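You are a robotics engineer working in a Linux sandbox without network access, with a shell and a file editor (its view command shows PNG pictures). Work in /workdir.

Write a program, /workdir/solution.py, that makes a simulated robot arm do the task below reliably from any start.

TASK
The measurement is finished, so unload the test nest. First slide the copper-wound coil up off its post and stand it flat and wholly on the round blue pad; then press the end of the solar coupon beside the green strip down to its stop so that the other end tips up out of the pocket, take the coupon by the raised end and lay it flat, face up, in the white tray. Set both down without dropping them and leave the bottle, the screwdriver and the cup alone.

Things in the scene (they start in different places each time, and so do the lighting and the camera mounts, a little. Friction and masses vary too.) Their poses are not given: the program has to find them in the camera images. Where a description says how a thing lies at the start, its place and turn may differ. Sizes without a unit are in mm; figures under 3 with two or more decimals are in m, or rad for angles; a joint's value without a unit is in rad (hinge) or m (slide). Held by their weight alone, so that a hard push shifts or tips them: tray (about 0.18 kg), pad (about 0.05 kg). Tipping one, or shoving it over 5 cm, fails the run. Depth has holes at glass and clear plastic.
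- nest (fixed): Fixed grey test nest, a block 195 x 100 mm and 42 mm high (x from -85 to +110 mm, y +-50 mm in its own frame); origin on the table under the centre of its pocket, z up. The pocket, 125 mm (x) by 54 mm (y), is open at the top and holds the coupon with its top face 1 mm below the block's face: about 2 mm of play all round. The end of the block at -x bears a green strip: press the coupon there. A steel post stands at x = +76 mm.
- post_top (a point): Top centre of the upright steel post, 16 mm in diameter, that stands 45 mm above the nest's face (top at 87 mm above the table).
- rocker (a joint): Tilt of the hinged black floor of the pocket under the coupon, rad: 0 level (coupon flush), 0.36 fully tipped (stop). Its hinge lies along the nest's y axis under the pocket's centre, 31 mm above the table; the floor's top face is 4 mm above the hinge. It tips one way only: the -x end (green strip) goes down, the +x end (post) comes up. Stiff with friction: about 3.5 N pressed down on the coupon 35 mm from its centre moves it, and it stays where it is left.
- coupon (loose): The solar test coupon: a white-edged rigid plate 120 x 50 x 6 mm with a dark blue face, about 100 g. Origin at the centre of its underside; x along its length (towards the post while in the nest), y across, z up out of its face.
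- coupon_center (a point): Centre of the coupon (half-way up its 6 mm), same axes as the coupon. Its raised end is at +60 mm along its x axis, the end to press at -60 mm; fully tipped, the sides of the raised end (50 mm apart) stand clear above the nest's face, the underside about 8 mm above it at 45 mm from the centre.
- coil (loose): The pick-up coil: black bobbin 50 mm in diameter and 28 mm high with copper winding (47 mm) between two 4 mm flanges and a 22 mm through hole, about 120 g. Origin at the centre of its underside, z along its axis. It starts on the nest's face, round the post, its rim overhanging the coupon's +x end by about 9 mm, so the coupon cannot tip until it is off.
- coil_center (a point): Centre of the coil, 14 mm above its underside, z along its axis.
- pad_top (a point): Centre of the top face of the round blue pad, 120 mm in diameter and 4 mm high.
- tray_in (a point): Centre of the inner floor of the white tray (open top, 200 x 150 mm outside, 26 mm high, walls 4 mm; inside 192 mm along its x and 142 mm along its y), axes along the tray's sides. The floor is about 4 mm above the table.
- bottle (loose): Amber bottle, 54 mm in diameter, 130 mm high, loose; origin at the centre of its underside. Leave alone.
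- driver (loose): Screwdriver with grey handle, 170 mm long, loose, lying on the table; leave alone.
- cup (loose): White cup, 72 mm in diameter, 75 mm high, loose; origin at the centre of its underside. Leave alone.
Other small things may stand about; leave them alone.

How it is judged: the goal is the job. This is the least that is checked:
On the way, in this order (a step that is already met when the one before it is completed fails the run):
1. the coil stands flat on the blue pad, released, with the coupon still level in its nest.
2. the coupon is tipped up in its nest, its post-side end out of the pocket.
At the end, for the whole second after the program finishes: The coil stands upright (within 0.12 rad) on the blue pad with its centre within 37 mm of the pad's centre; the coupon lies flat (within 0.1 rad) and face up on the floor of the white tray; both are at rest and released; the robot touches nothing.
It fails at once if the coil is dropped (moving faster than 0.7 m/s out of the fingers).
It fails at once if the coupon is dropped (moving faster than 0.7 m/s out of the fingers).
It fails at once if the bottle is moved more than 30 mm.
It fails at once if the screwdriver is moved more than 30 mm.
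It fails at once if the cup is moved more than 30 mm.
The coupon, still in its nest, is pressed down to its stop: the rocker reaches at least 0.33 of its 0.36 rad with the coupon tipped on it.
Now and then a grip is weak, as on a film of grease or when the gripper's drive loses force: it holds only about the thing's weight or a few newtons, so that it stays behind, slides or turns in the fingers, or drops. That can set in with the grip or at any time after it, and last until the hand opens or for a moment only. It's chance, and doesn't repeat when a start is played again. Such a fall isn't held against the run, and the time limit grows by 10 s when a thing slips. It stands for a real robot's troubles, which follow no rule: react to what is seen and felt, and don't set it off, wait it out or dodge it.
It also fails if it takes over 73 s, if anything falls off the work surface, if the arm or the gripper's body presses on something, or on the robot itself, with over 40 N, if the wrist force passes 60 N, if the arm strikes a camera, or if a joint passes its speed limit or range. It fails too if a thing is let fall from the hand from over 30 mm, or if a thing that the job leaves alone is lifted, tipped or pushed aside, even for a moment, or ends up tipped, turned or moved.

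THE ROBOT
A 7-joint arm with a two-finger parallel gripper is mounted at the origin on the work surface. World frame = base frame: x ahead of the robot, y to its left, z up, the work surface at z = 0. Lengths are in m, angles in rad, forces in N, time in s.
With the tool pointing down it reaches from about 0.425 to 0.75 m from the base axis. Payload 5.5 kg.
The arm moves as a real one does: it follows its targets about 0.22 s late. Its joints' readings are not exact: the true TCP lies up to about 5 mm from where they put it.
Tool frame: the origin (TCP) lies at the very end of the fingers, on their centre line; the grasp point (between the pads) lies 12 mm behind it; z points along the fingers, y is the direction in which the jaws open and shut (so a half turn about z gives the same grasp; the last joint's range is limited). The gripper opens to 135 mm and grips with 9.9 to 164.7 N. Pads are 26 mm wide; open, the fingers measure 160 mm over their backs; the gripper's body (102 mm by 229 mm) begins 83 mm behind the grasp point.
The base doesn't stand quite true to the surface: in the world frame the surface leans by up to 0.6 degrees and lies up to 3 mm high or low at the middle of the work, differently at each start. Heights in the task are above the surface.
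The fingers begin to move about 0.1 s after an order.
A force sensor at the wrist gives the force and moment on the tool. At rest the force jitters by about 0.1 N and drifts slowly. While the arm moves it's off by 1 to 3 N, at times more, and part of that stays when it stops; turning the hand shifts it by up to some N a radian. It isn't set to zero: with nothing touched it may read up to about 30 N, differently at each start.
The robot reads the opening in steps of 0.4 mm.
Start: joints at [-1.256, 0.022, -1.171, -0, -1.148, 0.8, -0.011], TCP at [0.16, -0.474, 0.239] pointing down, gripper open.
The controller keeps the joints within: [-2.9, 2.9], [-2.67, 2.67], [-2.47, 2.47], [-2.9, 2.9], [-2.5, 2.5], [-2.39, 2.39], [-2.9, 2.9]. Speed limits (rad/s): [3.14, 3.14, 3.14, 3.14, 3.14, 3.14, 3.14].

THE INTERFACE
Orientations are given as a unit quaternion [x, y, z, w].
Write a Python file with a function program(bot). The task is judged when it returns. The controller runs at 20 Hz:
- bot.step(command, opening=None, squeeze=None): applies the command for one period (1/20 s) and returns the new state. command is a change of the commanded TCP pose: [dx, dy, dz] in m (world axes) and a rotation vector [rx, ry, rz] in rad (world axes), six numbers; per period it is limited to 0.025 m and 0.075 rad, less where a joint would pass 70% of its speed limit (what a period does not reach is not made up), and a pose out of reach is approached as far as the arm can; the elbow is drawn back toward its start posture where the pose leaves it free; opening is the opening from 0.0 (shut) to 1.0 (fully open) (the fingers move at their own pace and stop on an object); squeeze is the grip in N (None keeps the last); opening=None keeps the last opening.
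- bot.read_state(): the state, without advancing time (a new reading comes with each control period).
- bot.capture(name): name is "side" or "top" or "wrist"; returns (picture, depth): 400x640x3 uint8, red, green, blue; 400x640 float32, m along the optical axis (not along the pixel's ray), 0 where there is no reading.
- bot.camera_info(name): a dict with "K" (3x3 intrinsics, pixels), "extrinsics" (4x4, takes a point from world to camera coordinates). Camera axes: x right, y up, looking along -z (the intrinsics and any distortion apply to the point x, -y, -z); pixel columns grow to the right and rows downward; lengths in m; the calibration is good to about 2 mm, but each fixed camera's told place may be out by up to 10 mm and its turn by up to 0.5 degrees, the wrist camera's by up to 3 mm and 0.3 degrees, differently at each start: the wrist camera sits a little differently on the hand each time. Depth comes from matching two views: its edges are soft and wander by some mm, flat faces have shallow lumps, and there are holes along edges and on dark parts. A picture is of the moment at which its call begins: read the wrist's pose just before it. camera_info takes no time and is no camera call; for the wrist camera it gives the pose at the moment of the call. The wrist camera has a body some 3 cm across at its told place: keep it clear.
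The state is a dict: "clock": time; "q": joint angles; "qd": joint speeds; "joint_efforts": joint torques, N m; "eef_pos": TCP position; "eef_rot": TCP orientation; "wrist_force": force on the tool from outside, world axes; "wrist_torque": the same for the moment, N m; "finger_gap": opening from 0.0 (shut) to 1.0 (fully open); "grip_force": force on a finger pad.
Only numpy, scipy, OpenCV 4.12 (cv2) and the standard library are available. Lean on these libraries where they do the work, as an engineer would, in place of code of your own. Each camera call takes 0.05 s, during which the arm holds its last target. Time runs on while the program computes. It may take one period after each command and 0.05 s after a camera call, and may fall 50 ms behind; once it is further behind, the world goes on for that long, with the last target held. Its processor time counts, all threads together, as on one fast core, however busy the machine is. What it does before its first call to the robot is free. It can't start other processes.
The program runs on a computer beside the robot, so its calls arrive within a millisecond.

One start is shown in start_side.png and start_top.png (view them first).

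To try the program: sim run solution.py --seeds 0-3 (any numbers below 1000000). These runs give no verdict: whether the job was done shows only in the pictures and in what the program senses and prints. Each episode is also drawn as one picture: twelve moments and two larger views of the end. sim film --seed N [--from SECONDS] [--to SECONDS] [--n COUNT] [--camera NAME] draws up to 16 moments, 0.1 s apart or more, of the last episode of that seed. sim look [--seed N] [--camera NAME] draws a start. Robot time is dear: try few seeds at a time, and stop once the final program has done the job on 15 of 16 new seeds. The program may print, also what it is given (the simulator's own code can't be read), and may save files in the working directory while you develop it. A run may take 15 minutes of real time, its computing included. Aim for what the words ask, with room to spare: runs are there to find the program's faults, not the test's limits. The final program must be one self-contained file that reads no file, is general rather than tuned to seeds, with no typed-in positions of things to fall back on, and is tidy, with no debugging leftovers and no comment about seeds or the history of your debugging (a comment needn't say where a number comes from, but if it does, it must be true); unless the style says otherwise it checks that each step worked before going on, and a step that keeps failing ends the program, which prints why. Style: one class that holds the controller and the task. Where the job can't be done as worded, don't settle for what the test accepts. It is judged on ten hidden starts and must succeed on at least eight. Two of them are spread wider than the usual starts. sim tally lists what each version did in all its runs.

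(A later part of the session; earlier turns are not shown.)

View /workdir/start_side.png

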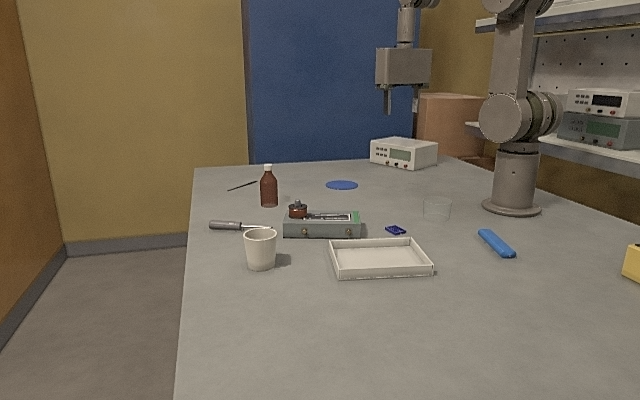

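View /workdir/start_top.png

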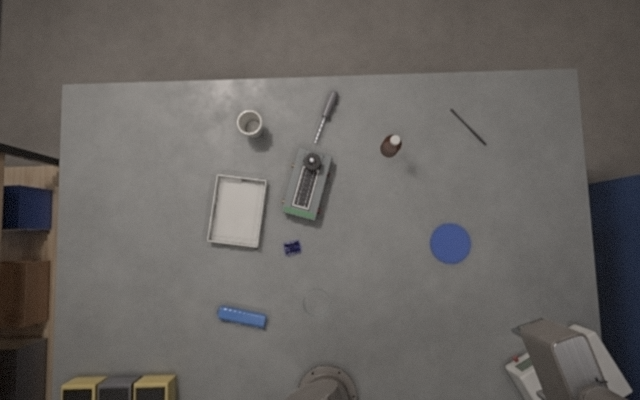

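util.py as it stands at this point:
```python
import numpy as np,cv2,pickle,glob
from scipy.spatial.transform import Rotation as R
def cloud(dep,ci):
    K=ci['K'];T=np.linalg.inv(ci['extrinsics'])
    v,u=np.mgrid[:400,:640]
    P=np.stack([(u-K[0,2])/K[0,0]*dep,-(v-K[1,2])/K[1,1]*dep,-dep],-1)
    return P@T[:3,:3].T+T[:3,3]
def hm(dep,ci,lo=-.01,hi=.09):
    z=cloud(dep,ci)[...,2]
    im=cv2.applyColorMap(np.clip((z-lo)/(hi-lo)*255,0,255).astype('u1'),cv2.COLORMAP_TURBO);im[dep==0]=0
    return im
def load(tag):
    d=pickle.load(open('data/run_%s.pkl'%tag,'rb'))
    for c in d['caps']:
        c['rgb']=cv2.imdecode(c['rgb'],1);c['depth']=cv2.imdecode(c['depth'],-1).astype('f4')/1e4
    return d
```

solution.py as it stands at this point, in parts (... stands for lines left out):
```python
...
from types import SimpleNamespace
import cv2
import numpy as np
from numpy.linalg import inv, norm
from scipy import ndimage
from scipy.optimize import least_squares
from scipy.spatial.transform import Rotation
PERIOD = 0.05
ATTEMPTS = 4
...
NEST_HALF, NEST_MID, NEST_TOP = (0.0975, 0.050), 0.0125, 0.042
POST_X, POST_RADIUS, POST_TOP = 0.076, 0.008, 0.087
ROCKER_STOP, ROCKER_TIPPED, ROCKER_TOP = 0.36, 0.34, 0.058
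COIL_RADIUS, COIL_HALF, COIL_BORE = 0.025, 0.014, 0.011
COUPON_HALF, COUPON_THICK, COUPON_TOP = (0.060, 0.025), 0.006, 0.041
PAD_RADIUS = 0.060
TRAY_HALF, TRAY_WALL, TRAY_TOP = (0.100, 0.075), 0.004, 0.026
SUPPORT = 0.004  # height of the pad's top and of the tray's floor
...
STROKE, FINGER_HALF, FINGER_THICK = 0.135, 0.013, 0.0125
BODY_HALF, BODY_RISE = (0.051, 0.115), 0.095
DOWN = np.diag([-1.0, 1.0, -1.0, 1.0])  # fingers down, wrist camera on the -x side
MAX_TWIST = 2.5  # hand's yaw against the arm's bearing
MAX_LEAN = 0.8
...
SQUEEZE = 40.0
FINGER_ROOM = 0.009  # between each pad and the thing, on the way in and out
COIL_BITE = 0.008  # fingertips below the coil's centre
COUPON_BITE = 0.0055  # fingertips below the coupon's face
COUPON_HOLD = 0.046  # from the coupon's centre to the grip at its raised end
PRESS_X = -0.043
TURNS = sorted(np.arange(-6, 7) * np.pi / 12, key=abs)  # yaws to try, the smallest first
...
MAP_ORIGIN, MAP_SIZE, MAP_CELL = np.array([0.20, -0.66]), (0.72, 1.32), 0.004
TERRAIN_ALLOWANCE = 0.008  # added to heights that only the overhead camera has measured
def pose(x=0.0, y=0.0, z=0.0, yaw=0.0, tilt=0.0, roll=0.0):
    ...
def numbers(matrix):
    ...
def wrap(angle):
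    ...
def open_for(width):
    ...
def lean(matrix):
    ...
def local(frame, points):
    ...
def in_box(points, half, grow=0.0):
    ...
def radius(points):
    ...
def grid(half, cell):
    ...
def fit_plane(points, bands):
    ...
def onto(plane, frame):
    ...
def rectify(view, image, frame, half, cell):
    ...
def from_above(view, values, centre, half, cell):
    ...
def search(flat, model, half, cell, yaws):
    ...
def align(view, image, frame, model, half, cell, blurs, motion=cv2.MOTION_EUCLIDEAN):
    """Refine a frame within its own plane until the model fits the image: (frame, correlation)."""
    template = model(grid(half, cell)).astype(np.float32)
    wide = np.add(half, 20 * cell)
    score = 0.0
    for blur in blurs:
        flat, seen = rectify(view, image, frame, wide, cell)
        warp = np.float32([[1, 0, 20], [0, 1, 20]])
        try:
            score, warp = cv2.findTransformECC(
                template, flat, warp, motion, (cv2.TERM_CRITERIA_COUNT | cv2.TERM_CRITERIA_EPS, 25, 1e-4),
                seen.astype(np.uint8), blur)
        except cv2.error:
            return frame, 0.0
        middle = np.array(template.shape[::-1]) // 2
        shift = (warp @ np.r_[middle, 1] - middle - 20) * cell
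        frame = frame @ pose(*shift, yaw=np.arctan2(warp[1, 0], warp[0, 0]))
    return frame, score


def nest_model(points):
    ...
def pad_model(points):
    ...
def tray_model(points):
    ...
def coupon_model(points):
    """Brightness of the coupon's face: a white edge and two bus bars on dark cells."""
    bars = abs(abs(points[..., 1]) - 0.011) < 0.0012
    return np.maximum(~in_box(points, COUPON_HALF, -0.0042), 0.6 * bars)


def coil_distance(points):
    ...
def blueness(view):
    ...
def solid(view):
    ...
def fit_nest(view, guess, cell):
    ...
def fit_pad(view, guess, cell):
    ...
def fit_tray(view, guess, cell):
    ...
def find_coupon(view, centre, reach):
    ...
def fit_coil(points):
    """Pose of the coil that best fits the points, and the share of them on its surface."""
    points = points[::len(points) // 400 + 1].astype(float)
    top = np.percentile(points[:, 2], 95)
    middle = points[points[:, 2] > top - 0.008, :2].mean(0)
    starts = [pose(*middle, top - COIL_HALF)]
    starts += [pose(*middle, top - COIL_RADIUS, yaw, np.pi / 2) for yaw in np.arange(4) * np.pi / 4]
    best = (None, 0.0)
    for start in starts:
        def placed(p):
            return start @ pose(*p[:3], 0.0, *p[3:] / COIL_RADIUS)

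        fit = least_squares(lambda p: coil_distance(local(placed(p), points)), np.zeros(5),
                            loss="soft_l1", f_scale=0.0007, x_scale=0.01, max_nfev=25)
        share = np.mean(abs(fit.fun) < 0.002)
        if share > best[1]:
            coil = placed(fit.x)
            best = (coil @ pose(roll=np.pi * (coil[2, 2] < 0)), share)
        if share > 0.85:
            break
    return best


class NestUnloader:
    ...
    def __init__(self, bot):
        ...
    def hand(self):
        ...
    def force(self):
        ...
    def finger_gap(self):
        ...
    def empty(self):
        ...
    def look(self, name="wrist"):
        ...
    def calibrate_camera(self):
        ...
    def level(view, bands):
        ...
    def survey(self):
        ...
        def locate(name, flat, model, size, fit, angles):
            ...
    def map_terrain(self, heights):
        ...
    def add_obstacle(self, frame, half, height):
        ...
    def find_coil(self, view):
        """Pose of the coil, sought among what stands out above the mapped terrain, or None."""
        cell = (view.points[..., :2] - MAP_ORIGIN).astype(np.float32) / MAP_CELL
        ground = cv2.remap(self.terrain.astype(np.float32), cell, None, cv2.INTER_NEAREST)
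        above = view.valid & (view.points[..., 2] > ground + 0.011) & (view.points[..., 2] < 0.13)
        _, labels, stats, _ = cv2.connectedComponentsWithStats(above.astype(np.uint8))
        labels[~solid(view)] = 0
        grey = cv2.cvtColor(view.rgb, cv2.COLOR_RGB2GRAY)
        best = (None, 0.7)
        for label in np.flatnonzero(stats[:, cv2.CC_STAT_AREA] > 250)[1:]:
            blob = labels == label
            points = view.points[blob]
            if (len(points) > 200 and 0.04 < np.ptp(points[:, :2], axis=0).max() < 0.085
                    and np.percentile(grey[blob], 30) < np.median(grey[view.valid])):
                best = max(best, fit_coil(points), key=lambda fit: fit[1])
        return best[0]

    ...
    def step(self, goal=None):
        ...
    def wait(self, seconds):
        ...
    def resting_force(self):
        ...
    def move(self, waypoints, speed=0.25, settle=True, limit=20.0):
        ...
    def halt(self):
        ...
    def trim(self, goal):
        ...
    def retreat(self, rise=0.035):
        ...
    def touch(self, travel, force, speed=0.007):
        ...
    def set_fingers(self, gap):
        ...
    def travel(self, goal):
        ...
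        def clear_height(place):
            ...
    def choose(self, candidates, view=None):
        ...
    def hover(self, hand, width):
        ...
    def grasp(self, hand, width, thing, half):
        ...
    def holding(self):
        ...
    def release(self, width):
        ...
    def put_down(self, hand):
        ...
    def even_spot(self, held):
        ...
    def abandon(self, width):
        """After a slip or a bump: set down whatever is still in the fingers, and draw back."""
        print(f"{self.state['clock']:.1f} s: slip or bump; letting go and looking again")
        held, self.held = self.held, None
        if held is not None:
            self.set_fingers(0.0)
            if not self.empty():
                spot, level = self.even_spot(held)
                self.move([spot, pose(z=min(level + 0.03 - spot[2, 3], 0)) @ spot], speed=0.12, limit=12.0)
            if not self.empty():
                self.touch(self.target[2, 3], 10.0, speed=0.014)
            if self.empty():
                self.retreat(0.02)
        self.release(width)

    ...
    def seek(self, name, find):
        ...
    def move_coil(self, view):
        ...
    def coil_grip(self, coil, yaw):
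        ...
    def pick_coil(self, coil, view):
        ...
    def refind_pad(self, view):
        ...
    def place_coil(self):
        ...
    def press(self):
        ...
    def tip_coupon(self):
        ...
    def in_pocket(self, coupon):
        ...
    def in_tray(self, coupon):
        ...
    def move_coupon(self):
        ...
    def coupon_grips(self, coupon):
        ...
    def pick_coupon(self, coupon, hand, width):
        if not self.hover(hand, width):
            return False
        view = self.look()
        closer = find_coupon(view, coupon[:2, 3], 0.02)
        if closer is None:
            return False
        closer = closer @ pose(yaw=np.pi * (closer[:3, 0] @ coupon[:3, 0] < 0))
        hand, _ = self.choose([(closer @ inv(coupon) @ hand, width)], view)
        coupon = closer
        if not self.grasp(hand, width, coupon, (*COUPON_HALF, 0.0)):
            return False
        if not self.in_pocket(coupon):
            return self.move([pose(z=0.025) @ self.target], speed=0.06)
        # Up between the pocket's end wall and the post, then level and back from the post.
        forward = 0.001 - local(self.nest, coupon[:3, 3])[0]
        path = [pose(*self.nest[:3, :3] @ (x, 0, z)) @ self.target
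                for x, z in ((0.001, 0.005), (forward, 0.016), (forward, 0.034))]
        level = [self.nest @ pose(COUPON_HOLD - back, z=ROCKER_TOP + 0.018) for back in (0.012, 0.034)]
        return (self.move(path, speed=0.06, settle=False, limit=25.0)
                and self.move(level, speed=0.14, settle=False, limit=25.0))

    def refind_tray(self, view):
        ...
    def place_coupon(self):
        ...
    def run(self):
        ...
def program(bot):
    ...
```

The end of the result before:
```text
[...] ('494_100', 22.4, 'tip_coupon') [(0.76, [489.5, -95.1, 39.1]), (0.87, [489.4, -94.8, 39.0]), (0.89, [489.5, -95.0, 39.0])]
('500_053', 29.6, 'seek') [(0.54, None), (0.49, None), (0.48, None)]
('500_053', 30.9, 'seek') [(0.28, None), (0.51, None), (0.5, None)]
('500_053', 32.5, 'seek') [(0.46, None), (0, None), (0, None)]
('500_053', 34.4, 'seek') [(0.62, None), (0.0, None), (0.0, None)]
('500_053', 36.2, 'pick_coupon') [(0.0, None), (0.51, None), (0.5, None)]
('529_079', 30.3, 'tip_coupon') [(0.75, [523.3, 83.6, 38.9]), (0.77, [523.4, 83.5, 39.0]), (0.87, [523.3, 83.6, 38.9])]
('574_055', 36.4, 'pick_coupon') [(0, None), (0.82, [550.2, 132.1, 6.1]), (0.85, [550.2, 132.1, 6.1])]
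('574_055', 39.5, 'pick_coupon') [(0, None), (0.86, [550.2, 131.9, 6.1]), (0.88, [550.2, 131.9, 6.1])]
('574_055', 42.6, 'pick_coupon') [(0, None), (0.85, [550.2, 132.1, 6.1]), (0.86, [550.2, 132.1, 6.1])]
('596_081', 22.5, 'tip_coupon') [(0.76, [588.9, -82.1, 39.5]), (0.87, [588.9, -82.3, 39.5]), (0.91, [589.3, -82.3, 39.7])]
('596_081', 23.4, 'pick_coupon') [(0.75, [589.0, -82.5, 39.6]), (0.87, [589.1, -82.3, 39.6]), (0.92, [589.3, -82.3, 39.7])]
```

```bash
cd /workdir; cp vc.py solution.py; rm v[abc].py v[abc].ev; python3 - <<'E'
s=open('solution.py').read()
def rep(a,b):
    global s
    assert s.count(a)>=1,a
    s=s.replace(a,b)
rep("a white edge and two bus bars on dark cells.","a white edge, two bus bars and seams between dark cells.")
rep("""        if not self.in_pocket(coupon):
            return self.move([pose(z=0.025) @ self.target], speed=0.06)
""","""        if not self.in_pocket(coupon):
            # If something overhangs the coupon's edge, get out from under it before lifting.
            points = local(coupon, view.points[solid(view)])
            over = points[in_box(points, COUPON_HALF, 0.003) & (points[:, 2] > 0.006), 1]
            aside = -0.012 * np.sign(np.median(over)) * coupon[:3, 1] if len(over) > 10 else np.zeros(3)
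            shifts = [(0, 0, 0.004), aside + (0, 0, 0.004), aside + (0, 0, 0.025)]
            return self.move([pose(*shift) @ self.target for shift in shifts], speed=0.06)
""")
rep("slip or bump; letting go and looking again","a slip, a bump or no clear view; letting go to look again")
open('solution.py','w').write(s)
E
cat > ev2.py <<'E'
from util import *
import solution as S
fc=S.fit_coil;sc=[]
def fit(p):
    r=fc(p);sc.append(round(r[1],2));return r
S.fit_coil=fit
class B:
    def read_state(s): return s.c['state']
    def camera_info(s,n): return s.c['info']
    def capture(s,n): return s.c['rgb'],s.c['depth']
res={}
for f in sorted(glob.glob('data/run*')):
    d=load(f[9:-4]);b=B()
    for c in d['caps']:
        w=c['where']
        if w[0]!='look' or c['name']!='wrist':continue
        b.c=c;u=S.NestUnloader(b);u.table=c['table'];u.mount_shift=c['shift']
        if w[1]=='pick_coil' or (w[1]=='seek' and 'move_coil' in w):
            half=np.divide(S.MAP_SIZE,2);u.cells=np.pad(S.grid(half,S.MAP_CELL)+S.MAP_ORIGIN+half,((0,0),(0,0),(0,1)))
            u.terrain=d['terrain'].copy();u.terrain[(S.radius(u.cells-d['pad'][:3,3])<.055)]=0;u.terrain[u.terrain==S.ROCKER_TOP]=.042
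            v=u.look();sc.clear();k=u.find_coil(v)
            pr=[0,0]
            if k is not None:
                g=cv2.cvtColor(v.rgb,cv2.COLOR_RGB2GRAY);m=v.valid&(abs(S.coil_distance(S.local(k,v.points)))<.002)&(v.points[...,2]>k[2,3]);pr=np.percentile(g[m],30)/np.median(g[v.valid])
                res.setdefault('grey',[]).append(pr)
            else: print('none',f,c['state']['clock'])
            res.setdefault('coil '+w[1],[]).append(max(sc,default=0));res.setdefault('false',[]).extend(sorted(sc)[:-1])
            if w[1]=='seek' and k is not None and np.linalg.norm((k-d['pad'])[:2,3])<.02:res.setdefault('pad',[]).append(S.fit_pad(v,d['pad'],.0015)[1])
for k,v in res.items():print(k,len(v),np.percentile(v,[0,5,50,100]).round(2) if v else '')
E
python3 ev2.py
```

```text
grey 61 [0.25 0.33 0.48 0.69]
coil seek 46 [0.98 0.99 1.   1.  ]
false 16 [0.23 0.29 0.62 0.9 ]
pad 40 [0.77 0.78 0.82 0.9 ]
coil pick_coil 15 [0.98 0.99 0.99 1.  ]
```

```bash
cd /workdir; sed -i "s/r=fc(p);sc.append/r=fc(p);(0.55<r[1]<.95) and print(f[9:-4],round(c['state']['clock'],1),len(p),round(r[1],2),S.numbers(np.linalg.inv(d['nest'])@r[0]).round(3),p[:,2].max().round(3),S.numbers(np.linalg.inv(d['pad'])@r[0])[:2].round(3));sc.append/" ev2.py; python3 ev2.py
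```

```text
479_073 3.5 816 0.57 [ 0.086 -0.209  0.011  0.493 -0.964 -1.445] 0.027 [-0.011 -0.63 ]
552_132 11.8 814 0.65 [ 0.082 -0.193  0.009 -3.182 -1.323 -1.517] 0.025 [ 0.204 -0.673]
574_055 4.1 1020 0.7 [ 0.026  0.288  0.007 -0.228 -0.881  1.514] 0.025 [0.113 0.548]
574_055 4.1 351 0.9 [ 0.042  0.136  0.004 -0.228 -0.629  1.486] 0.025 [0.163 0.403]
574_055 4.1 1628 0.73 [ 0.106 -0.253  0.065 -3.37   0.283  0.19 ] 0.074 [0.313 0.039]
574_055 4.1 567 0.86 [ 0.115  0.233  0.016 -0.228  1.376  0.024] 0.025 [0.212 0.515]
578_093 3.6 258 0.67 [ 0.115  0.115  0.002  0.209 -0.051 -0.202] 0.016 [0.23  0.406]
578_093 11.7 285 0.58 [ 0.121  0.114  0.003  0.209 -0.063 -0.248] 0.017 [0.236 0.404]
578_093 12.4 276 0.63 [ 0.116  0.128 -0.003  0.209 -0.132 -0.484] 0.016 [0.235 0.419]
596_081 14.2 1687 0.57 [ 0.113 -0.134  0.05  -2.388  1.473 -0.602] 0.075 [0.147 0.178]
609_129 3.6 504 0.79 [ 0.118 -0.117  0.07  -3.253  0.154  0.551] 0.078 [ 0.364 -0.622]
623_054 4.1 266 0.62 [ 0.052 -0.102  0.007 -0.58  -0.027  0.247] 0.021 [ 0.234 -0.205]
grey 61 [0.25 0.33 0.48 0.69]
coil seek 46 [0.98 0.99 1.   1.  ]
false 16 [0.23 0.29 0.62 0.9 ]
pad 40 [0.77 0.78 0.82 0.9 ]
coil pick_coil 15 [0.98 0.99 0.99 1.  ]
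```

```bash
cd /workdir; sed -i 's/best = (None, 0.7)/best = (None, 0.9)/; s/np.percentile(grey\[blob\], 30) < np.median/np.percentile(grey[blob], 30) < 0.9 * np.median/; s/        if share > 0.85:/        if share > 0.95:/' solution.py; python3 -m pyflakes solution.py 2>&1 | head; awk 'length>115{print FILENAME": "FNR}' solution.py; cat solution.py | sed -n '1,60p;160,290p'
```

```bash
cd /workdir; sed -n '290,800p' solution.py
```

```bash
cd /workdir; . ./mk.sh; mk coupon "['weak']" "(0.0516,0.0517)"; sed -i "s/'weak':0.00045/'weak':0.00052/" dev.py; sim run dev.py --seeds 32
```

```text
"""Unload the test nest: coil onto the blue pad, tip the coupon up, coupon into the tray.

Poses are 4x4 matrices in a frame levelled to the table, so z is height above the surface.
The coil's frame is at its centre, the coupon's at the centre of its face.
"""
from types import SimpleNamespace

import cv2
import numpy as np
from numpy.linalg import inv, norm
from scipy import ndimage
from scipy.optimize import least_squares
from scipy.spatial.transform import Rotation

PERIOD = 0.05
ATTEMPTS = 4

# The things (m, rad). Sizes in the plane are half sizes.
NEST_HALF, NEST_MID, NEST_TOP = (0.0975, 0.050), 0.0125, 0.042
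POST_X, POST_RADIUS, POST_TOP = 0.076, 0.008, 0.087
ROCKER_STOP, ROCKER_TIPPED, ROCKER_TOP = 0.36, 0.34, 0.058
COIL_RADIUS, COIL_HALF, COIL_BORE = 0.025, 0.014, 0.011
COUPON_HALF, COUPON_THICK, COUPON_TOP = (0.060, 0.025), 0.006, 0.041
PAD_RADIUS = 0.060
TRAY_HALF, TRAY_WALL, TRAY_TOP = (0.100, 0.075), 0.004, 0.026
SUPPORT = 0.004  # height of the pad's top and of the tray's floor

# The hand.
STROKE, FINGER_HALF, FINGER_THICK = 0.135, 0.013, 0.0125
BODY_HALF, BODY_RISE = (0.051, 0.115), 0.095
DOWN = np.diag([-1.0, 1.0, -1.0, 1.0])  # fingers down, wrist camera on the -x side
MAX_TWIST = 2.5  # hand's yaw against the arm's bearing
MAX_LEAN = 0.8

# How things are handled.
SQUEEZE = 40.0
FINGER_ROOM = 0.009  # between each pad and the thing, on the way in and out
COIL_BITE = 0.008  # fingertips below the coil's centre
COUPON_BITE = 0.0055  # fingertips below the coupon's face
COUPON_HOLD = 0.046  # from the coupon's centre to the grip at its raised end
PRESS_X = -0.043
TURNS = sorted(np.arange(-6, 7) * np.pi / 12, key=abs)  # yaws to try, the smallest first

# Map of the work area.
MAP_ORIGIN, MAP_SIZE, MAP_CELL = np.array([0.20, -0.66]), (0.72, 1.32), 0.004
TERRAIN_ALLOWANCE = 0.008  # added to heights that only the overhead camera has measured


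def pose(x=0.0, y=0.0, z=0.0, yaw=0.0, tilt=0.0, roll=0.0):
    """A pose from six numbers; a positive tilt raises the frame's +x end."""
    matrix = np.eye(4)
    matrix[:3, :3] = Rotation.from_euler("ZYX", [yaw, -tilt, roll]).as_matrix()
    matrix[:3, 3] = x, y, z
    return matrix


def numbers(matrix):
    """The six numbers of a pose, its yaw within half a turn of its bearing from the base."""
    yaw, pitch, roll = Rotation.from_matrix(matrix[:3, :3]).as_euler("ZYX")
    bearing = np.arctan2(matrix[1, 3], matrix[0, 3])
    score = 0.0
    for blur in blurs:
        flat, seen = rectify(view, image, frame, wide, cell)
        warp = np.float32([[1, 0, 20], [0, 1, 20]])
        try:
            score, warp = cv2.findTransformECC(
                template, flat, warp, motion, (cv2.TERM_CRITERIA_COUNT | cv2.TERM_CRITERIA_EPS, 25, 1e-4),
                seen.astype(np.uint8), blur)
        except cv2.error:
            return frame, 0.0
        middle = np.array(template.shape[::-1]) // 2
        shift = (warp @ np.r_[middle, 1] - middle - 20) * cell
        frame = frame @ pose(*shift, yaw=np.arctan2(warp[1, 0], warp[0, 0]))
    return frame, score


def nest_model(points):
    return in_box(points, NEST_HALF)


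def pad_model(points):
    return radius(points) < PAD_RADIUS


def tray_model(points):
    return in_box(points, TRAY_HALF, 0.002) & ~in_box(points, TRAY_HALF, -TRAY_WALL - 0.002)


def coupon_model(points):
    """Brightness of the coupon's face: a white edge, two bus bars and seams between dark cells."""
    bars = abs(abs(points[..., 1]) - 0.011) < 0.0012
    seams = abs((points[..., 0] + 0.007) % 0.014 - 0.007) < 0.0008
    return np.maximum.reduce([~in_box(points, COUPON_HALF, -0.0042), 0.6 * bars, 0.35 * seams])


def coil_distance(points):
    """Signed distance of points, given in the coil's frame, from its surface."""
    r, z = radius(points), abs(points[..., 2])
    outer = COIL_RADIUS - np.interp(z, [0.009, 0.011], [0.0015, 0.0])
    return np.maximum.reduce([r - outer, z - COIL_HALF, COIL_BORE - r])


def blueness(view):
    red, green, blue = cv2.split(view.rgb.astype(np.float32))
    return np.clip((blue - red) / (red + green + blue + 10), 0, 0.15)


def solid(view):
    """Mask of the valid pixels that are not smeared over an edge in depth."""
    steps = cv2.morphologyEx(view.points[..., 2], cv2.MORPH_GRADIENT, np.ones((3, 3), np.uint8))
    return view.valid & (steps < 0.007)


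def fit_nest(view, guess, cell):
    face = np.clip(view.points[..., 2], 0.020, NEST_TOP)
    frame, score = align(view, face, guess @ pose(NEST_MID, z=NEST_TOP), nest_model,
                         np.add(NEST_HALF, 0.02), cell, (15, 5))
    return frame @ pose(-NEST_MID, z=-NEST_TOP), score


def fit_pad(view, guess, cell):
    return align(view, blueness(view), guess, pad_model, (PAD_RADIUS + 0.012,) * 2, cell, (15, 5),
                 cv2.MOTION_TRANSLATION)


def fit_tray(view, guess, cell):
    rim = np.clip(view.points[..., 2], 0.004, TRAY_TOP)
    rise = pose(z=TRAY_TOP - 0.006 - guess[2, 3])
    frame, score = align(view, rim, guess @ rise, tray_model, np.add(TRAY_HALF, 0.012), cell, (15, 5))
    return frame @ inv(rise), score


def find_coupon(view, centre, reach):
    """Pose of the face-up coupon within reach of a place, or None."""
    grey = cv2.cvtColor(view.rgb, cv2.COLOR_RGB2GRAY).astype(np.float32)
    # Brightness between the darkest and the lightest nearby, which glare and shadows hardly change.
    dark = cv2.blur(cv2.erode(grey, np.ones((15, 15), np.uint8)), (7, 7))
    light = cv2.blur(cv2.dilate(grey, np.ones((45, 45), np.uint8)), (15, 15))
    grey = (grey - dark) / (light - dark + 20)
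    half = np.subtract(COUPON_HALF, 0.001)
    flat = from_above(view, grey, centre, (reach + 0.045,) * 2, 0.002)
    frame, _ = search(flat, coupon_model, half, 0.002, np.arange(0, np.pi, np.pi / 36))
    frame = pose(*centre) @ frame
    points = view.points[view.valid]
    for _ in range(2):
        face = points[in_box(local(frame, points), COUPON_HALF, -0.006)]
        if len(face) < 300:
            return None
        plane = fit_plane(face, (0.04, 0.006, 0.002))
        frame[2, 3] = plane[2, 3] - plane[:2, 2] @ frame[:2, 3] / plane[2, 2]
        unhidden = SimpleNamespace(camera=view.camera, K=view.K,
                                   scene=view.scene & (local(plane, view.points)[..., 2] < 0.004))
        frame, score = align(unhidden, grey, onto(plane, frame), coupon_model, half, 0.0007, (15, 5))
    on_plane = abs(local(frame, view.points)[..., 2]) < 0.003
    share, seen = rectify(view, on_plane, frame, half, 0.002)
    return frame if score > 0.7 and np.mean(share * seen) > 0.65 else None


def fit_coil(points):
    """Pose of the coil that best fits the points, and the share of them on its surface."""
    points = points[::len(points) // 400 + 1].astype(float)
    top = np.percentile(points[:, 2], 95)
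    middle = points[points[:, 2] > top - 0.008, :2].mean(0)
    starts = [pose(*middle, top - COIL_HALF)]
    starts += [pose(*middle, top - COIL_RADIUS, yaw, np.pi / 2) for yaw in np.arange(4) * np.pi / 4]
    best = (None, 0.0)
    for start in starts:
        def placed(p):
            return start @ pose(*p[:3], 0.0, *p[3:] / COIL_RADIUS)

        fit = least_squares(lambda p: coil_distance(local(placed(p), points)), np.zeros(5),
                            loss="soft_l1", f_scale=0.0007, x_scale=0.01, max_nfev=25)
        share = np.mean(abs(fit.fun) < 0.002)
        if share > best[1]:
            coil = placed(fit.x)
            best = (coil @ pose(roll=np.pi * (coil[2, 2] < 0)), share)
        if share > 0.95:
            break
    return best


class NestUnloader:
    """The arm's controller and the unloading task."""

    def __init__(self, bot):
        self.bot = bot
        self.state = bot.read_state()
        self.table = np.eye(4)  # the levelled frame in the robot's world frame
        self.mount_shift = np.zeros(3)  # correction of the wrist camera's place, tool axes
        self.target = self.hand()
        self.gap = STROKE
```

```text
        self.gap = STROKE
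        self.held = None
        self.nest = self.pad = self.tray = None
        self.cells = self.terrain = None

    # ------------------------------------------------------------------ sensing

    def hand(self):
        """Measured pose at the TCP, with z up the fingers and the camera towards -x."""
        tool = np.eye(4)
        tool[:3, :3] = Rotation.from_quat(self.state["eef_rot"]).as_matrix()
        tool[:3, 3] = self.state["eef_pos"]
        return inv(self.table) @ tool @ DOWN

    def force(self):
        return np.array(self.state["wrist_force"])

    def finger_gap(self):
        return self.state["finger_gap"] * STROKE

    def empty(self):
        return self.finger_gap() < 0.003

    def look(self, name="wrist"):
        """A picture with a 3D point per pixel; `scene` marks what is neither hand nor held."""
        self.state = self.bot.read_state()
        hand, info = self.hand(), self.bot.camera_info(name)
        rgb, raw = self.bot.capture(name)
        camera = inv(np.array(info["extrinsics"]) @ self.table)
        if name == "wrist":
            camera[:3, 3] += hand[:3, :3] @ self.mount_shift
        depth = np.where(raw > 0, raw, cv2.dilate(raw, np.ones((5, 5), np.uint8)))
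        K = np.array(info["K"])
        rows, cols = np.indices(depth.shape, dtype=np.float32)
        rays = np.dstack([cols * depth, rows * depth, depth])
        points = rays @ (camera[:3, :3] * [1, -1, -1] @ inv(K)).T.astype(np.float32)
        points += camera[:3, 3].astype(np.float32)
        points[depth == 0] = 0
        near = local(hand, points)
        finger = in_box(near, (FINGER_HALF + 0.005, self.finger_gap() / 2 + FINGER_THICK + 0.005))
        finger &= (abs(near[..., 1]) > self.finger_gap() / 2 - 0.003) & (near[..., 2] > -0.003)
        own = finger | (in_box(near, BODY_HALF, 0.01) & (near[..., 2] > 0.07))
        if self.held is not None:
            own |= in_box(local(self.held.grip, near), self.held.half, 0.004) & (near[..., 2] > -0.01)
        scene = cv2.dilate((own & (depth > 0)).astype(np.uint8), np.ones((11, 11), np.uint8)) == 0
        return SimpleNamespace(rgb=rgb, depth=raw, points=points, scene=scene, valid=scene & (raw > 0),
                               camera=camera, K=K, hand=hand)

    def calibrate_camera(self):
        """Find the wrist camera's offset across the hand from where it sees the open fingers."""
        view = self.look()
        points = local(view.hand, view.points[view.depth > 0])
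        points = points[(points[:, 2] > 0.008) & (points[:, 2] < 0.04) & (abs(points[:, 0]) < 0.02)]
        pads = points[abs(points[:, 0]) < 0.007, 1]
        middle = (np.median(pads[pads > 0]) + np.median(pads[pads < 0])) / 2
        edges = points[abs(abs(points[:, 1] - middle) - self.finger_gap() / 2 - 0.007) < 0.002, 0]
        shift = np.array([-FINGER_HALF - np.median(edges), -middle, 0.0])
        if not norm(shift) < 0.008:
            raise RuntimeError("the wrist camera does not see the fingers where they should be")
        self.mount_shift = shift

    @staticmethod
    def level(view, bands):
        """Re-express a view in the frame of the table plane that it shows; returns that frame."""
        points = view.points[::4, ::4][view.valid[::4, ::4]]
        points = points[in_box(points - [0.55, 0, 0], (0.28, 0.55)) & (abs(points[:, 2]) < 0.03)]
        table = fit_plane(points, bands)
        view.points = local(table, view.points) * view.points.any(-1, keepdims=True)
        view.camera, view.hand = inv(table) @ view.camera, inv(table) @ view.hand
        return table

    def survey(self):
        """Find nest, pad and tray from overhead, then the nest exactly with the wrist camera."""
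        top = self.look("top")
        self.level(top, (0.02, 0.008, 0.005))
        top.valid &= top.points[..., 2] < 0.2  # anything higher is the arm
        half = np.divide(MAP_SIZE, 2)
        centre = MAP_ORIGIN + half
        heights = from_above(top, top.points[..., 2], centre, half, MAP_CELL)
        self.cells = np.pad(grid(half, MAP_CELL) + centre, ((0, 0), (0, 0), (0, 1)))
        yaws = np.arange(0, np.pi, np.pi / 24)

        def locate(name, flat, model, size, fit, angles):
            guess, _ = search(flat, model, np.add(size, 0.012), MAP_CELL, angles)
            frame, score = fit(top, pose(*centre) @ guess, 0.002)
            if score < 0.4:
                raise RuntimeError(f"the {name} is not to be seen from overhead")
            return frame

        nest = locate("nest", np.clip(heights, 0.02, NEST_TOP), nest_model, NEST_HALF, fit_nest, yaws)
        off_nest = ~in_box(local(nest @ pose(NEST_MID), self.cells), NEST_HALF, 0.012)
        tray = locate("tray", np.clip(heights, 0, 0.02) * off_nest, tray_model, TRAY_HALF, fit_tray, yaws)
        pad = locate("pad", from_above(top, blueness(top), centre, half, MAP_CELL), pad_model,
                     (PAD_RADIUS,) * 2, fit_pad, [0.0])
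        red, green, blue = cv2.split(top.rgb.astype(np.float32))
        strip, _ = rectify(top, 2 * green - red - blue, nest @ pose(NEST_MID, z=NEST_TOP), NEST_HALF, 0.002)
        if strip[:, -12:].mean() > strip[:, :12].mean():
            nest = nest @ pose(2 * NEST_MID, yaw=np.pi)

        if not self.move([nest @ pose(0.03, z=0.17)], speed=0.35):
            raise RuntimeError("the hand did not get over the nest")
        view = self.look()
        self.table = self.level(view, (0.01, 0.003, 0.0015))
        self.target = inv(self.table) @ self.target
        self.nest, score = fit_nest(view, nest, 0.001)
        if score < 0.8:
            raise RuntimeError("the wrist camera does not find the nest")
        shift = pose(*(self.nest - nest)[:2, 3])
        self.pad, self.tray = shift @ pad, shift @ tray
        self.map_terrain(ndimage.shift(heights, shift[1::-1, 3] / MAP_CELL, order=0))
        return view

    def map_terrain(self, heights):
        """Height to stay above at each cell: nest and tray by their sizes, the rest as seen."""
        nest, tray = local(self.nest, self.cells), local(self.tray, self.cells)
        block = nest - [NEST_MID, 0, 0]
        known = in_box(block, NEST_HALF, 0.02) | in_box(tray, TRAY_HALF, 0.012)
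        others = np.where((heights > 0.011) & (~known | (heights > 0.10)), heights + TERRAIN_ALLOWANCE, 0)
        # A bottle shows only its cap in depth, so whatever is tall is widened to a bottle's size.
        disc = cv2.getStructuringElement(cv2.MORPH_ELLIPSE, (9, 9))
        others = np.maximum(cv2.dilate(others, np.ones((3, 3), np.uint8)),
                            cv2.dilate(others * (others > 0.10), disc))
        self.terrain = np.maximum.reduce([
            others, TRAY_TOP * tray_model(tray), NEST_TOP * in_box(block, NEST_HALF, 0.003),
            POST_TOP * (radius(nest - [POST_X, 0, 0]) < POST_RADIUS + 0.003)])

    def add_obstacle(self, frame, half, height):
        self.terrain = np.maximum(self.terrain, height * in_box(local(frame, self.cells), half))

    def find_coil(self, view):
        """Pose of the coil, sought among what stands out above the mapped terrain, or None."""
        cell = (view.points[..., :2] - MAP_ORIGIN).astype(np.float32) / MAP_CELL
        ground = cv2.remap(self.terrain.astype(np.float32), cell, None, cv2.INTER_NEAREST)
        above = view.valid & (view.points[..., 2] > ground + 0.011) & (view.points[..., 2] < 0.13)
        _, labels, stats, _ = cv2.connectedComponentsWithStats(above.astype(np.uint8))
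        labels[~solid(view)] = 0
        grey = cv2.cvtColor(view.rgb, cv2.COLOR_RGB2GRAY)
        best = (None, 0.9)
        for label in np.flatnonzero(stats[:, cv2.CC_STAT_AREA] > 250)[1:]:
            blob = labels == label
            points = view.points[blob]
            if (len(points) > 200 and 0.04 < np.ptp(points[:, :2], axis=0).max() < 0.085
                    and np.percentile(grey[blob], 30) < 0.9 * np.median(grey[view.valid])):
                best = max(best, fit_coil(points), key=lambda fit: fit[1])
        return best[0]

    # ------------------------------------------------------------------ motion

    def step(self, goal=None):
        """One control period towards the goal pose, or holding the present target."""
        goal = self.target if goal is None else goal
        shift = goal[:3, 3] - self.target[:3, 3]
        turn = Rotation.from_matrix(goal[:3, :3] @ self.target[:3, :3].T).as_rotvec()
        share = 1 / max(1.0, norm(shift) / 0.024, norm(turn) / 0.072)
        shift, turn = shift * share, turn * share
        self.target = self.target.copy()
        self.target[:3, 3] += shift
        self.target[:3, :3] = (Rotation.from_rotvec(turn) * Rotation.from_matrix(self.target[:3, :3])).as_matrix()
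        axes = self.table[:3, :3]
        self.state = self.bot.step(np.r_[axes @ shift, axes @ turn], opening=self.gap / STROKE, squeeze=SQUEEZE)

    def wait(self, seconds):
        for _ in range(round(seconds / PERIOD)):
            self.step()

    def resting_force(self):
        readings = []
        for _ in range(3):
            self.step()
            readings.append(self.force())
        return np.mean(readings, axis=0)

    def move(self, waypoints, speed=0.25, settle=True, limit=20.0):
        """Follow the waypoints, every fourth period going to a look at the held thing, if any.

        Returns False, stopped, on a bump, on a slip or if the arm does not get there.
        """
        path = np.array([numbers(p) for p in [self.target, *waypoints]])
        legs = np.diff(path, axis=0)
        times = np.maximum(norm(legs[:, :3], axis=1) / speed, norm(legs[:, 3:], axis=1) / min(5 * speed, 1.1))
        times = np.r_[0, np.cumsum(times + 1e-6)]
        window = 7 if speed > 0.12 else 3
        clock = np.arange(1 - window // 2, times[-1] / PERIOD + 1 + window // 2) * PERIOD
        samples = np.column_stack([np.interp(clock, times, column) for column in path.T])
        samples = ndimage.uniform_filter1d(samples, window, axis=0, mode="nearest")
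        samples = np.vstack([samples] + [samples[-1]] * (7 if settle else 0))
        rest = self.force() if self.held is None else self.held.rest
        for i, sample in enumerate(samples):
            if self.held is not None and i % 4 == 2 and i < len(samples) - 1:
                if not self.holding():
                    return False
                continue
            self.step(pose(*sample))
            if norm(self.force() - rest) > limit:
                self.halt()
                return False
        if settle:
            error = numbers(self.hand()) - samples[-1]
            if norm(error[:3]) > 0.005 or norm(error[3:]) > 0.02:
                self.target = self.hand()
                return False
        return True

    def halt(self):
        """Draw the target back to where the hand is now."""
        here = self.hand()
        for _ in range(5):
            self.step(here)

    def trim(self, goal):
        """Take out the last of a descent that friction in the joints has held back."""
        for _ in range(2):
            short = self.hand()[2, 3] - goal[2, 3]
            if short < 0.0004:
                break
            self.step(pose(z=-min(short, 0.001)) @ self.target)
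            self.wait(0.3)

    def retreat(self, rise=0.035):
        """Draw back along the fingers. Unguarded, since coming off a contact changes the force."""
        if not self.move([self.target @ pose(z=rise)], speed=0.1, limit=np.inf):
            raise RuntimeError("the hand does not come free")

    def touch(self, travel, force, speed=0.007):
        """Go straight down until something pushes back with the given force.

        Returns the heights at which the contact began and ended, or None if it met nothing or
        lost what was in the fingers.
        """
        rest = self.resting_force()
        began, loaded = None, not self.empty()
        for _ in range(round(travel / (speed * PERIOD))):
            if loaded and self.empty():
                break
            self.step(pose(z=-speed * PERIOD) @ self.target)
            push = self.force()[2] - rest[2]
            if push < 1.5 or began is None:
                began = self.hand()[2, 3]
            if push > force:
                ended = self.hand()[2, 3]
                self.step(pose(z=ended - self.target[2, 3]) @ self.target)
                return began, ended
        return None

    def set_fingers(self, gap):
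        self.gap = gap
        self.wait(0.2)
        for _ in range(25):
            before = self.finger_gap()
            self.step()
            if abs(self.finger_gap() - before) < 0.0005:
                break

    def travel(self, goal):
        """Go over the terrain to the goal pose, no higher than the way requires."""
        # Parts that must pass: centre along the hand's x, half sizes, underside above the TCP.
        fingers = (FINGER_HALF, max(self.gap, self.finger_gap()) / 2 + FINGER_THICK)
        parts = [(0.0, BODY_HALF, BODY_RISE), (0.0, fingers, 0.0)]
        if self.held is not None:
            parts.append((self.held.grip[0, 3], self.held.half, -0.006))
        raised = self.terrain > 0
        cells, tops = self.cells[raised], self.terrain[raised]

        def clear_height(place):
            near = local(pose(*place[:4]), cells)
            return 0.012 + max(tops[in_box(near - [x, 0, 0], half, 0.018)].max(initial=0) - rise
                               for x, half, rise in parts)

        start, end = numbers(self.target), numbers(goal)
        length = norm((end - start)[:2]) + 0.1 * abs(end[3] - start[3])
        path = np.linspace(start, end, int(length / 0.01) + 2)
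        along = np.linspace(0, length, len(path))
        floor = np.array([clear_height(place) for place in path])
        floor[0], floor[-1] = max(floor[0], start[2]), max(floor[-1], end[2])
        ramps = floor - 0.7 * abs(along[:, None] - along)
        path[:, 2] = np.maximum(ramps.max(axis=1), min(start[2], end[2]))
        return self.move([pose(*p) for p in path] + [goal], speed=0.3 if self.held is None else 0.2)

    def choose(self, candidates, view=None):
        """The first candidate that the wrist can take, with as much room for the hand as can be had.

        Candidates are (hand pose, width held). Given a view, the fingers must be free in it too.
        """
        tops = np.c_[self.cells[self.terrain > 0, :2], self.terrain[self.terrain > 0]]
        points = np.empty((0, 3)) if view is None else view.points[solid(view)]
        points = points[radius(points - candidates[0][0][:3, 3]) < 0.22][::2]
        for margin in (0.025, 0.012, 0.0, -TERRAIN_ALLOWANCE):
            for hand, width in candidates:
                x, y, _, yaw, _, _ = numbers(hand)
                if abs(yaw - np.arctan2(y, x)) > MAX_TWIST or lean(hand) > MAX_LEAN:
                    continue
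                near = local(hand, tops)
                if np.any(in_box(near, BODY_HALF, margin) & (near[:, 2] > BODY_RISE - min(margin, 0))):
                    continue
                near = local(hand, points)
                fingers = in_box(near, (FINGER_HALF, open_for(width) / 2 + FINGER_THICK), 0.002)
                fingers &= (abs(near[:, 1]) > width / 2 + 0.004) & (near[:, 2] > 0.003)
                body = in_box(near, BODY_HALF) & (near[:, 2] > BODY_RISE - 0.003)
                if np.count_nonzero(fingers | body) < 10:
                    return hand, width
        raise RuntimeError("there is no room for the hand")

    # ------------------------------------------------------------------ gripping

    def hover(self, hand, width):
        """Bring the opened fingers in line with a grip, a little way above it."""
        self.gap = open_for(width)
        return self.travel(hand @ pose(z=0.055))

    def grasp(self, hand, width, thing, half):
        """Close on the thing (its pose and half sizes) at the given hand pose."""
        if not (self.move([hand @ pose(z=0.008)], speed=0.1, settle=False, limit=10.0)
                and self.move([hand], speed=0.03, limit=8.0)):
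            return False
        self.trim(hand)
        rest = self.resting_force()
        self.set_fingers(width + 0.004)
        self.set_fingers(0.0)
        for _ in range(25):  # give way sideways until the fingers no longer push the thing
            sideways = (self.force() - rest) @ hand[:3, 1]
            if abs(sideways) < 3.0:
                break
            self.step(self.target @ pose(y=np.clip(1e-5 * sideways, -2e-4, 2e-4)))
        if abs(self.finger_gap() - width) > 0.005:
            return False
        view = self.look()
        points = local(thing, view.points)
        pixels = (view.depth > 0) & in_box(points, half, -0.004) & (abs(points[..., 2] - half[2]) < 0.003)
        grip = inv(view.hand) @ thing
        grip[1, 3] = 0.0
        self.held = SimpleNamespace(grip=grip, width=width, half=abs(grip[:2, :3]) @ half, rest=rest,
                                    origin=self.target, pixels=pixels, depth=view.depth[pixels])
        return True

    def holding(self):
        """Whether the held thing still sits in the fingers as it was gripped."""
        depth = self.bot.capture("wrist")[1][self.held.pixels]
        moved = abs(depth - self.held.depth)[depth > 0]
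        return self.finger_gap() > self.held.width - 0.007 and moved.size > 0 and np.median(moved) < 0.003

    def release(self, width):
        """Let go and draw back. The fingers open only a little, so as not to drag what they touch."""
        self.held = None
        self.set_fingers(width + 0.005)
        self.retreat()

    def put_down(self, hand):
        """Lower the held thing, which would stand on its support at this hand pose, and let go."""
        self.held.rest = self.force()
        if not self.move([pose(z=0.004) @ hand], speed=0.07, limit=8.0) or self.touch(0.012, 4.0) is None:
            return False
        self.release(self.held.width)
        return True

    def even_spot(self, held):
        """Nearest hand pose under which the thing would lie on one level, and that level's height.

        That is the table or the tray's floor, for the coupon also the nest's top, or the very
        place it was taken from.
        """
        thing = self.target @ held.grip
        if norm((self.target - held.origin)[:2, 3]) < 0.003:
            return self.target, self.target[2, 3]
        near = radius(self.cells - thing[:3, 3]) < 0.22
        cells, tops = self.cells[near], self.terrain[near]
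        footprint = pose(*thing[:2, 3], yaw=numbers(self.target)[3])
        for shift in sorted(grid((0.12, 0.12), 0.01).reshape(-1, 2), key=norm):
            around = local(pose(*shift) @ footprint, cells)
            under = tops[in_box(around, held.half)]
            if not tops[in_box(around, np.add(held.half, (0.008, 0.025)))].any():
                return pose(*shift) @ self.target, SUPPORT
            if held.half.max() > 2 * COIL_RADIUS and NEST_TOP <= under.min() <= under.max() <= ROCKER_TOP:
                return pose(*shift) @ self.target, ROCKER_TOP
        return self.target, tops.max()

    def abandon(self, width):
        """After a slip or a bump: set down whatever is still in the fingers, and draw back."""
        print(f"{self.state['clock']:.1f} s: a slip, a bump or no clear view; letting go to look again")
        held, self.held = self.held, None
        if held is not None:
            self.set_fingers(0.0)
            if not self.empty():
                spot, level = self.even_spot(held)
                self.move([spot, pose(z=min(level + 0.03 - spot[2, 3], 0)) @ spot], speed=0.12, limit=12.0)
            if not self.empty():
                self.touch(self.target[2, 3], 10.0, speed=0.014)
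            if self.empty():
                self.retreat(0.02)
        self.release(width)

    # ------------------------------------------------------------------ the task

    def seek(self, name, find):
        """Look for a thing under the hand, then further round. Returns its pose and the view."""
        x, y, _, yaw, _, _ = numbers(self.target)
        bearing, reach = np.arctan2(y, x), np.hypot(x, y)
        stands = [pose(x, y, 0.11, yaw) @ pose(0.02)]
        stands += [pose(yaw=bearing + turn) @ pose(r, z=0.18)
                   for r, turn in ((np.clip(reach, 0.5, 0.7), 0), (0.76, 0), (0.45, 0), (0.6, -0.4), (0.6, 0.4))]
        for stand in stands:
            if not self.travel(stand):
                self.wait(0.3)
            view = self.look()
            thing = find(view)
            if thing is not None:
                return thing, view
        raise RuntimeError(f"{name} is not to be found")

    def move_coil(self, view):
        """Stand the coil on the pad, picking it up again wherever it slips."""
        coil = self.find_coil(view)
        if coil is None:
            coil, view = self.seek("the coil", self.find_coil)
        for _ in range(ATTEMPTS):
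            if lean(coil) > MAX_LEAN:
                raise RuntimeError("the coil has fallen on its side")
            if not (self.pick_coil(coil, view) and self.place_coil()):
                self.abandon(2 * COIL_RADIUS)
            coil, view = self.seek("the coil", self.find_coil)
            self.refind_pad(view)
            if lean(coil) < 0.08 and coil[2, 3] < 0.03 and norm((coil - self.pad)[:2, 3]) < 0.025:
                self.add_obstacle(pose(*coil[:2, 3]), (COIL_RADIUS,) * 2, coil[2, 3] + COIL_HALF)
                return
        raise RuntimeError("the coil could not be stood on the pad")

    def coil_grip(self, coil, yaw):
        """The hand's pose for the coil; on the post, the fingers close towards the post's axis."""
        coil = pose(*coil[:3, 3]) if lean(coil) < 0.08 else coil
        hand = onto(coil, pose(*coil[:3, 3], yaw)) @ pose(z=-COIL_BITE)
        post = local(hand, (self.nest @ pose(POST_X, z=hand[2, 3]))[:3, 3])
        return hand @ pose(y=post[1]) if radius(post) < POST_RADIUS else hand

    def pick_coil(self, coil, view):
        yaw = numbers(self.target)[3]
        hand, width = self.choose([(self.coil_grip(coil, yaw + turn), 2 * COIL_RADIUS) for turn in TURNS], view)
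        if not self.hover(hand, width):
            return False
        view = self.look()
        closer = self.find_coil(view)
        if closer is None or norm((closer - coil)[:3, 3]) > 0.015:
            return False
        hand, _ = self.choose([(self.coil_grip(closer, numbers(hand)[3]), width)], view)
        coil = hand @ pose(local(hand, closer[:3, 3])[0], z=COIL_BITE)
        if not self.grasp(hand, width, coil, (COIL_RADIUS, COIL_RADIUS, COIL_HALF)):
            return False
        on_post = radius(local(self.nest @ pose(POST_X), coil[:3, 3])) < POST_RADIUS
        rise = POST_TOP + 0.010 + COIL_HALF - coil[2, 3] if on_post else 0.025
        return self.move([pose(z=rise) @ self.target], speed=0.06)

    def refind_pad(self, view):
        pad, score = fit_pad(view, self.pad, 0.0015)
        if score > 0.6 and norm((pad - self.pad)[:2, 3]) < 0.025:
            self.pad = pad

    def place_coil(self):
        x, y = self.pad[:2, 3]
        yaw = (numbers(self.target)[3] + np.arctan2(y, x)) / 2
        spots = [pose(x, y, SUPPORT + COIL_HALF, yaw + turn) for turn in TURNS]
        hand, _ = self.choose([(spot @ inv(self.held.grip), self.held.width) for spot in spots])
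        if not self.travel(pose(z=0.03) @ hand):
            return False
        view = self.look()
        self.refind_pad(view)
        points = view.points[view.valid]
        top = points[radius(points - self.pad[:3, 3]) < PAD_RADIUS - 0.008, 2]
        if len(top) < 100:
            return False
        return self.put_down(pose(*(self.pad[:2, 3] - [x, y]), np.median(top) - SUPPORT) @ hand)

    def press(self):
        """Press the coupon's end by the green strip down to the stop with the shut fingers.

        The first touch also shows how far the wrist camera is out along the fingers.
        """
        self.gap = 0.0
        hand, _ = self.choose([(self.nest @ pose(PRESS_X, z=NEST_TOP - 0.014, yaw=yaw), 0.0)
                               for yaw in (0, np.pi / 2, -np.pi / 2)])
        above = pose(z=0.044) @ hand
        if not (self.travel(above) and self.empty()):
            raise RuntimeError("the shut fingers did not get to the coupon's end")
        view = self.look()
        points = local(self.nest, view.points[view.valid])
        border = in_box(points - [PRESS_X, 0, 0], (0.038, 0.045)) & ~in_box(points, (0.066, 0.031))
        if np.count_nonzero(border) < 100:
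            raise RuntimeError("the nest's face is not to be seen")
        face = np.median(points[border, 2]) - (NEST_TOP - COUPON_TOP)
        lowered = self.move([pose(z=face + 0.007 - above[2, 3]) @ above], speed=0.07, limit=8.0)
        contact = self.touch(0.028, 12.0) if lowered else None
        self.wait(0.2)
        self.retreat(above[2, 3] + 0.01 - self.target[2, 3])
        if contact is None:
            return False
        began, ended = contact
        if abs(began - face) < 0.006 and began - ended > 0.009:
            self.mount_shift[2] += began - face
            self.table = self.table @ pose(z=began - COUPON_TOP)
            self.target = pose(z=COUPON_TOP - began) @ self.target
        self.add_obstacle(self.nest @ pose(0.04), (0.02, 0.027), ROCKER_TOP)
        return True

    def tip_coupon(self):
        """Press until the coupon is seen fully tipped; returns its pose and the view."""
        tipped = self.nest @ pose(-0.006, z=COUPON_TOP - 0.002, tilt=ROCKER_STOP)
        hand = tipped @ pose(COUPON_HOLD, z=-COUPON_BITE)
        for _ in range(ATTEMPTS):
            if not (self.press() and self.hover(hand, 2 * COUPON_HALF[1])):
                continue
            view = self.look()
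            coupon = find_coupon(view, self.nest[:2, 3], 0.02)
            if coupon is not None and lean(coupon) > ROCKER_TIPPED:
                return coupon, view
```

```text
seed 32: ran (47.33 s, 1.23 s of it while the program computed)
  peaks (forces smoothed over 0.04 s; joint_speed as a share of its limit): {'wrist_N': 23.21, 'joint_speed': 0.32}
  printed:
    INJECT plan ('coupon', np.str_('weak'), 0.051691821526721055)
    seen the coil [2.0, 0.0, 17.0, 0.0, -5.0, -1.0]
    14.8 s: the coil stands on the pad
    INJECT at 28.68 [-28.  21.  82.]
    28.9 s: a slip, a bump or no clear view; letting go to look again
    seen a face-up coupon [8.0, -112.0, 6.0, 151.0, -0.0, 3.0]
    seen a face-up coupon [-2.0, 0.0, 10.0, -1.0, 3.0, 2.0]
    45.4 s: the coupon lies in the tray
    log 574_055 dz -1.9 min q2,q3 [-0.19 -1.74]
seed 32 drawn, picture: /workdir/pics/film_82_32.png
1 run
```

```bash
cd /workdir; python3 - <<'E'
s=open('solution.py').read()
def rep(a,b):
    global s
    assert s.count(a)==1,a
    s=s.replace(a,b)
rep("""        if settle:
            error = numbers(self.hand()) - samples[-1]
            if norm(error[:3]) > 0.005 or norm(error[3:]) > 0.02:
                self.target = self.hand()
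                return False
        return True
""","""        return self.arrive() if settle else True

    def arrive(self):
        \"\"\"Wait for the hand to reach its target. If it stays short, take the target from the hand.\"\"\"
        for _ in range(20):
            error = inv(self.target) @ self.hand()
            off = max(norm(error[:3, 3]) / 0.003, Rotation.from_matrix(error[:3, :3]).magnitude() / 0.012)
            if off < 1:
                return True
            self.step()
        self.target = self.hand()
        return off < 3
""")
rep("""            under = tops[in_box(around, held.half)]
""","""            if tops[in_box(around + [held.grip[0, 3], 0, 0], BODY_HALF, 0.01)].max() > BODY_RISE:
                continue
            under = tops[in_box(around, held.half)]
""")
rep("self.cells - thing[:3, 3]) < 0.22","self.cells - thing[:3, 3]) < 0.28")
rep("""        if not (self.travel(above) and self.empty()):
            raise RuntimeError("the shut fingers did not get to the coupon's end")
""","""        if not self.travel(above):
            raise RuntimeError("the hand did not get to the coupon's end")
        self.set_fingers(0.0)
""")
rep("if abs(began - face) < 0.006 and began - ended > 0.009:","if not self.mount_shift[2] and abs(began - face) < 0.006 and began - ended > 0.009:")
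rep("self.mount_shift[2] += began - face","self.mount_shift[2] = began - face")
rep("The first touch also shows","The touch on the level coupon also shows")
rep("    wide = np.add(half, 20 * cell)\n","    slack = 20  # cells round the model within which it may move\n    wide = np.add(half, slack * cell)\n")
rep("[[1, 0, 20], [0, 1, 20]]","[[1, 0, slack], [0, 1, slack]]")
rep("middle - 20) * cell","middle - slack) * cell")
rep("correction of the wrist camera's place, tool axes","correction of the wrist camera's place, in the hand's axes")
rep("        self.gap = STROKE\n        self.held = None\n","        self.gap = STROKE  # ordered opening\n        self.held = None  # what is in the fingers and how it sits there\n")
open('solution.py','w').write(s)
E
python3 -m pyflakes solution.py; sim run solution.py --seeds 200-207 | grep -v printed
```

```text
seed 200: ran (35.59 s, 0.44 s of it while the program computed)
  peaks (forces smoothed over 0.04 s; joint_speed as a share of its limit): {'wrist_N': 19.1, 'joint_speed': 0.26}
    13.9 s: the coil stands on the pad
    34.1 s: the coupon lies in the tray
seed 201: ran (35.48 s, 0.38 s of it while the program computed)
  peaks (forces smoothed over 0.04 s; joint_speed as a share of its limit): {'wrist_N': 17.88, 'joint_speed': 0.27}
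    14.3 s: the coil stands on the pad
    34.0 s: the coupon lies in the tray
seed 202: ran (36.51 s, 0.41 s of it while the program computed)
  peaks (forces smoothed over 0.04 s; joint_speed as a share of its limit): {'wrist_N': 20.49, 'joint_speed': 0.26}
    14.5 s: the coil stands on the pad
    35.0 s: the coupon lies in the tray
seed 203: ran (36.13 s, 0.48 s of it while the program computed)
  peaks (forces smoothed over 0.04 s; joint_speed as a share of its limit): {'wrist_N': 17.35, 'joint_speed': 0.27}
    15.2 s: the coil stands on the pad
    34.7 s: the coupon lies in the tray
seed 204: ran (36.48 s, 0.42 s of it while the program computed)
  peaks (forces smoothed over 0.04 s; joint_speed as a share of its limit): {'wrist_N': 20.25, 'joint_speed': 0.28}
    14.5 s: the coil stands on the pad
    35.0 s: the coupon lies in the tray
seed 205: ran (35.98 s, 0.47 s of it while the program computed)
  peaks (forces smoothed over 0.04 s; joint_speed as a share of its limit): {'wrist_N': 19.06, 'joint_speed': 0.25}
    13.7 s: the coil stands on the pad
    34.5 s: the coupon lies in the tray
seed 206: ran (34.88 s, 0.38 s of it while the program computed)
  peaks (forces smoothed over 0.04 s; joint_speed as a share of its limit): {'wrist_N': 17.52, 'joint_speed': 0.25}
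    13.9 s: the coil stands on the pad
    33.4 s: the coupon lies in the tray
seed 207: ran (36.93 s, 0.42 s of it while the program computed)
  peaks (forces smoothed over 0.04 s; joint_speed as a share of its limit): {'wrist_N': 18.1, 'joint_speed': 0.27}
    15.2 s: the coil stands on the pad
    35.5 s: the coupon lies in the tray
seed 200 drawn, picture: /workdir/pics/film_90_200.png
seed 201 drawn, picture: /workdir/pics/film_90_201.png
seed 202 drawn, picture: /workdir/pics/film_90_202.png
seed 203 drawn, picture: /workdir/pics/film_90_203.png
seed 204 drawn, picture: /workdir/pics/film_90_204.png
seed 205 drawn, picture: /workdir/pics/film_90_205.png
seed 206 drawn, picture: /workdir/pics/film_90_206.png
seed 207 drawn, picture: /workdir/pics/film_90_207.png
8 run
```

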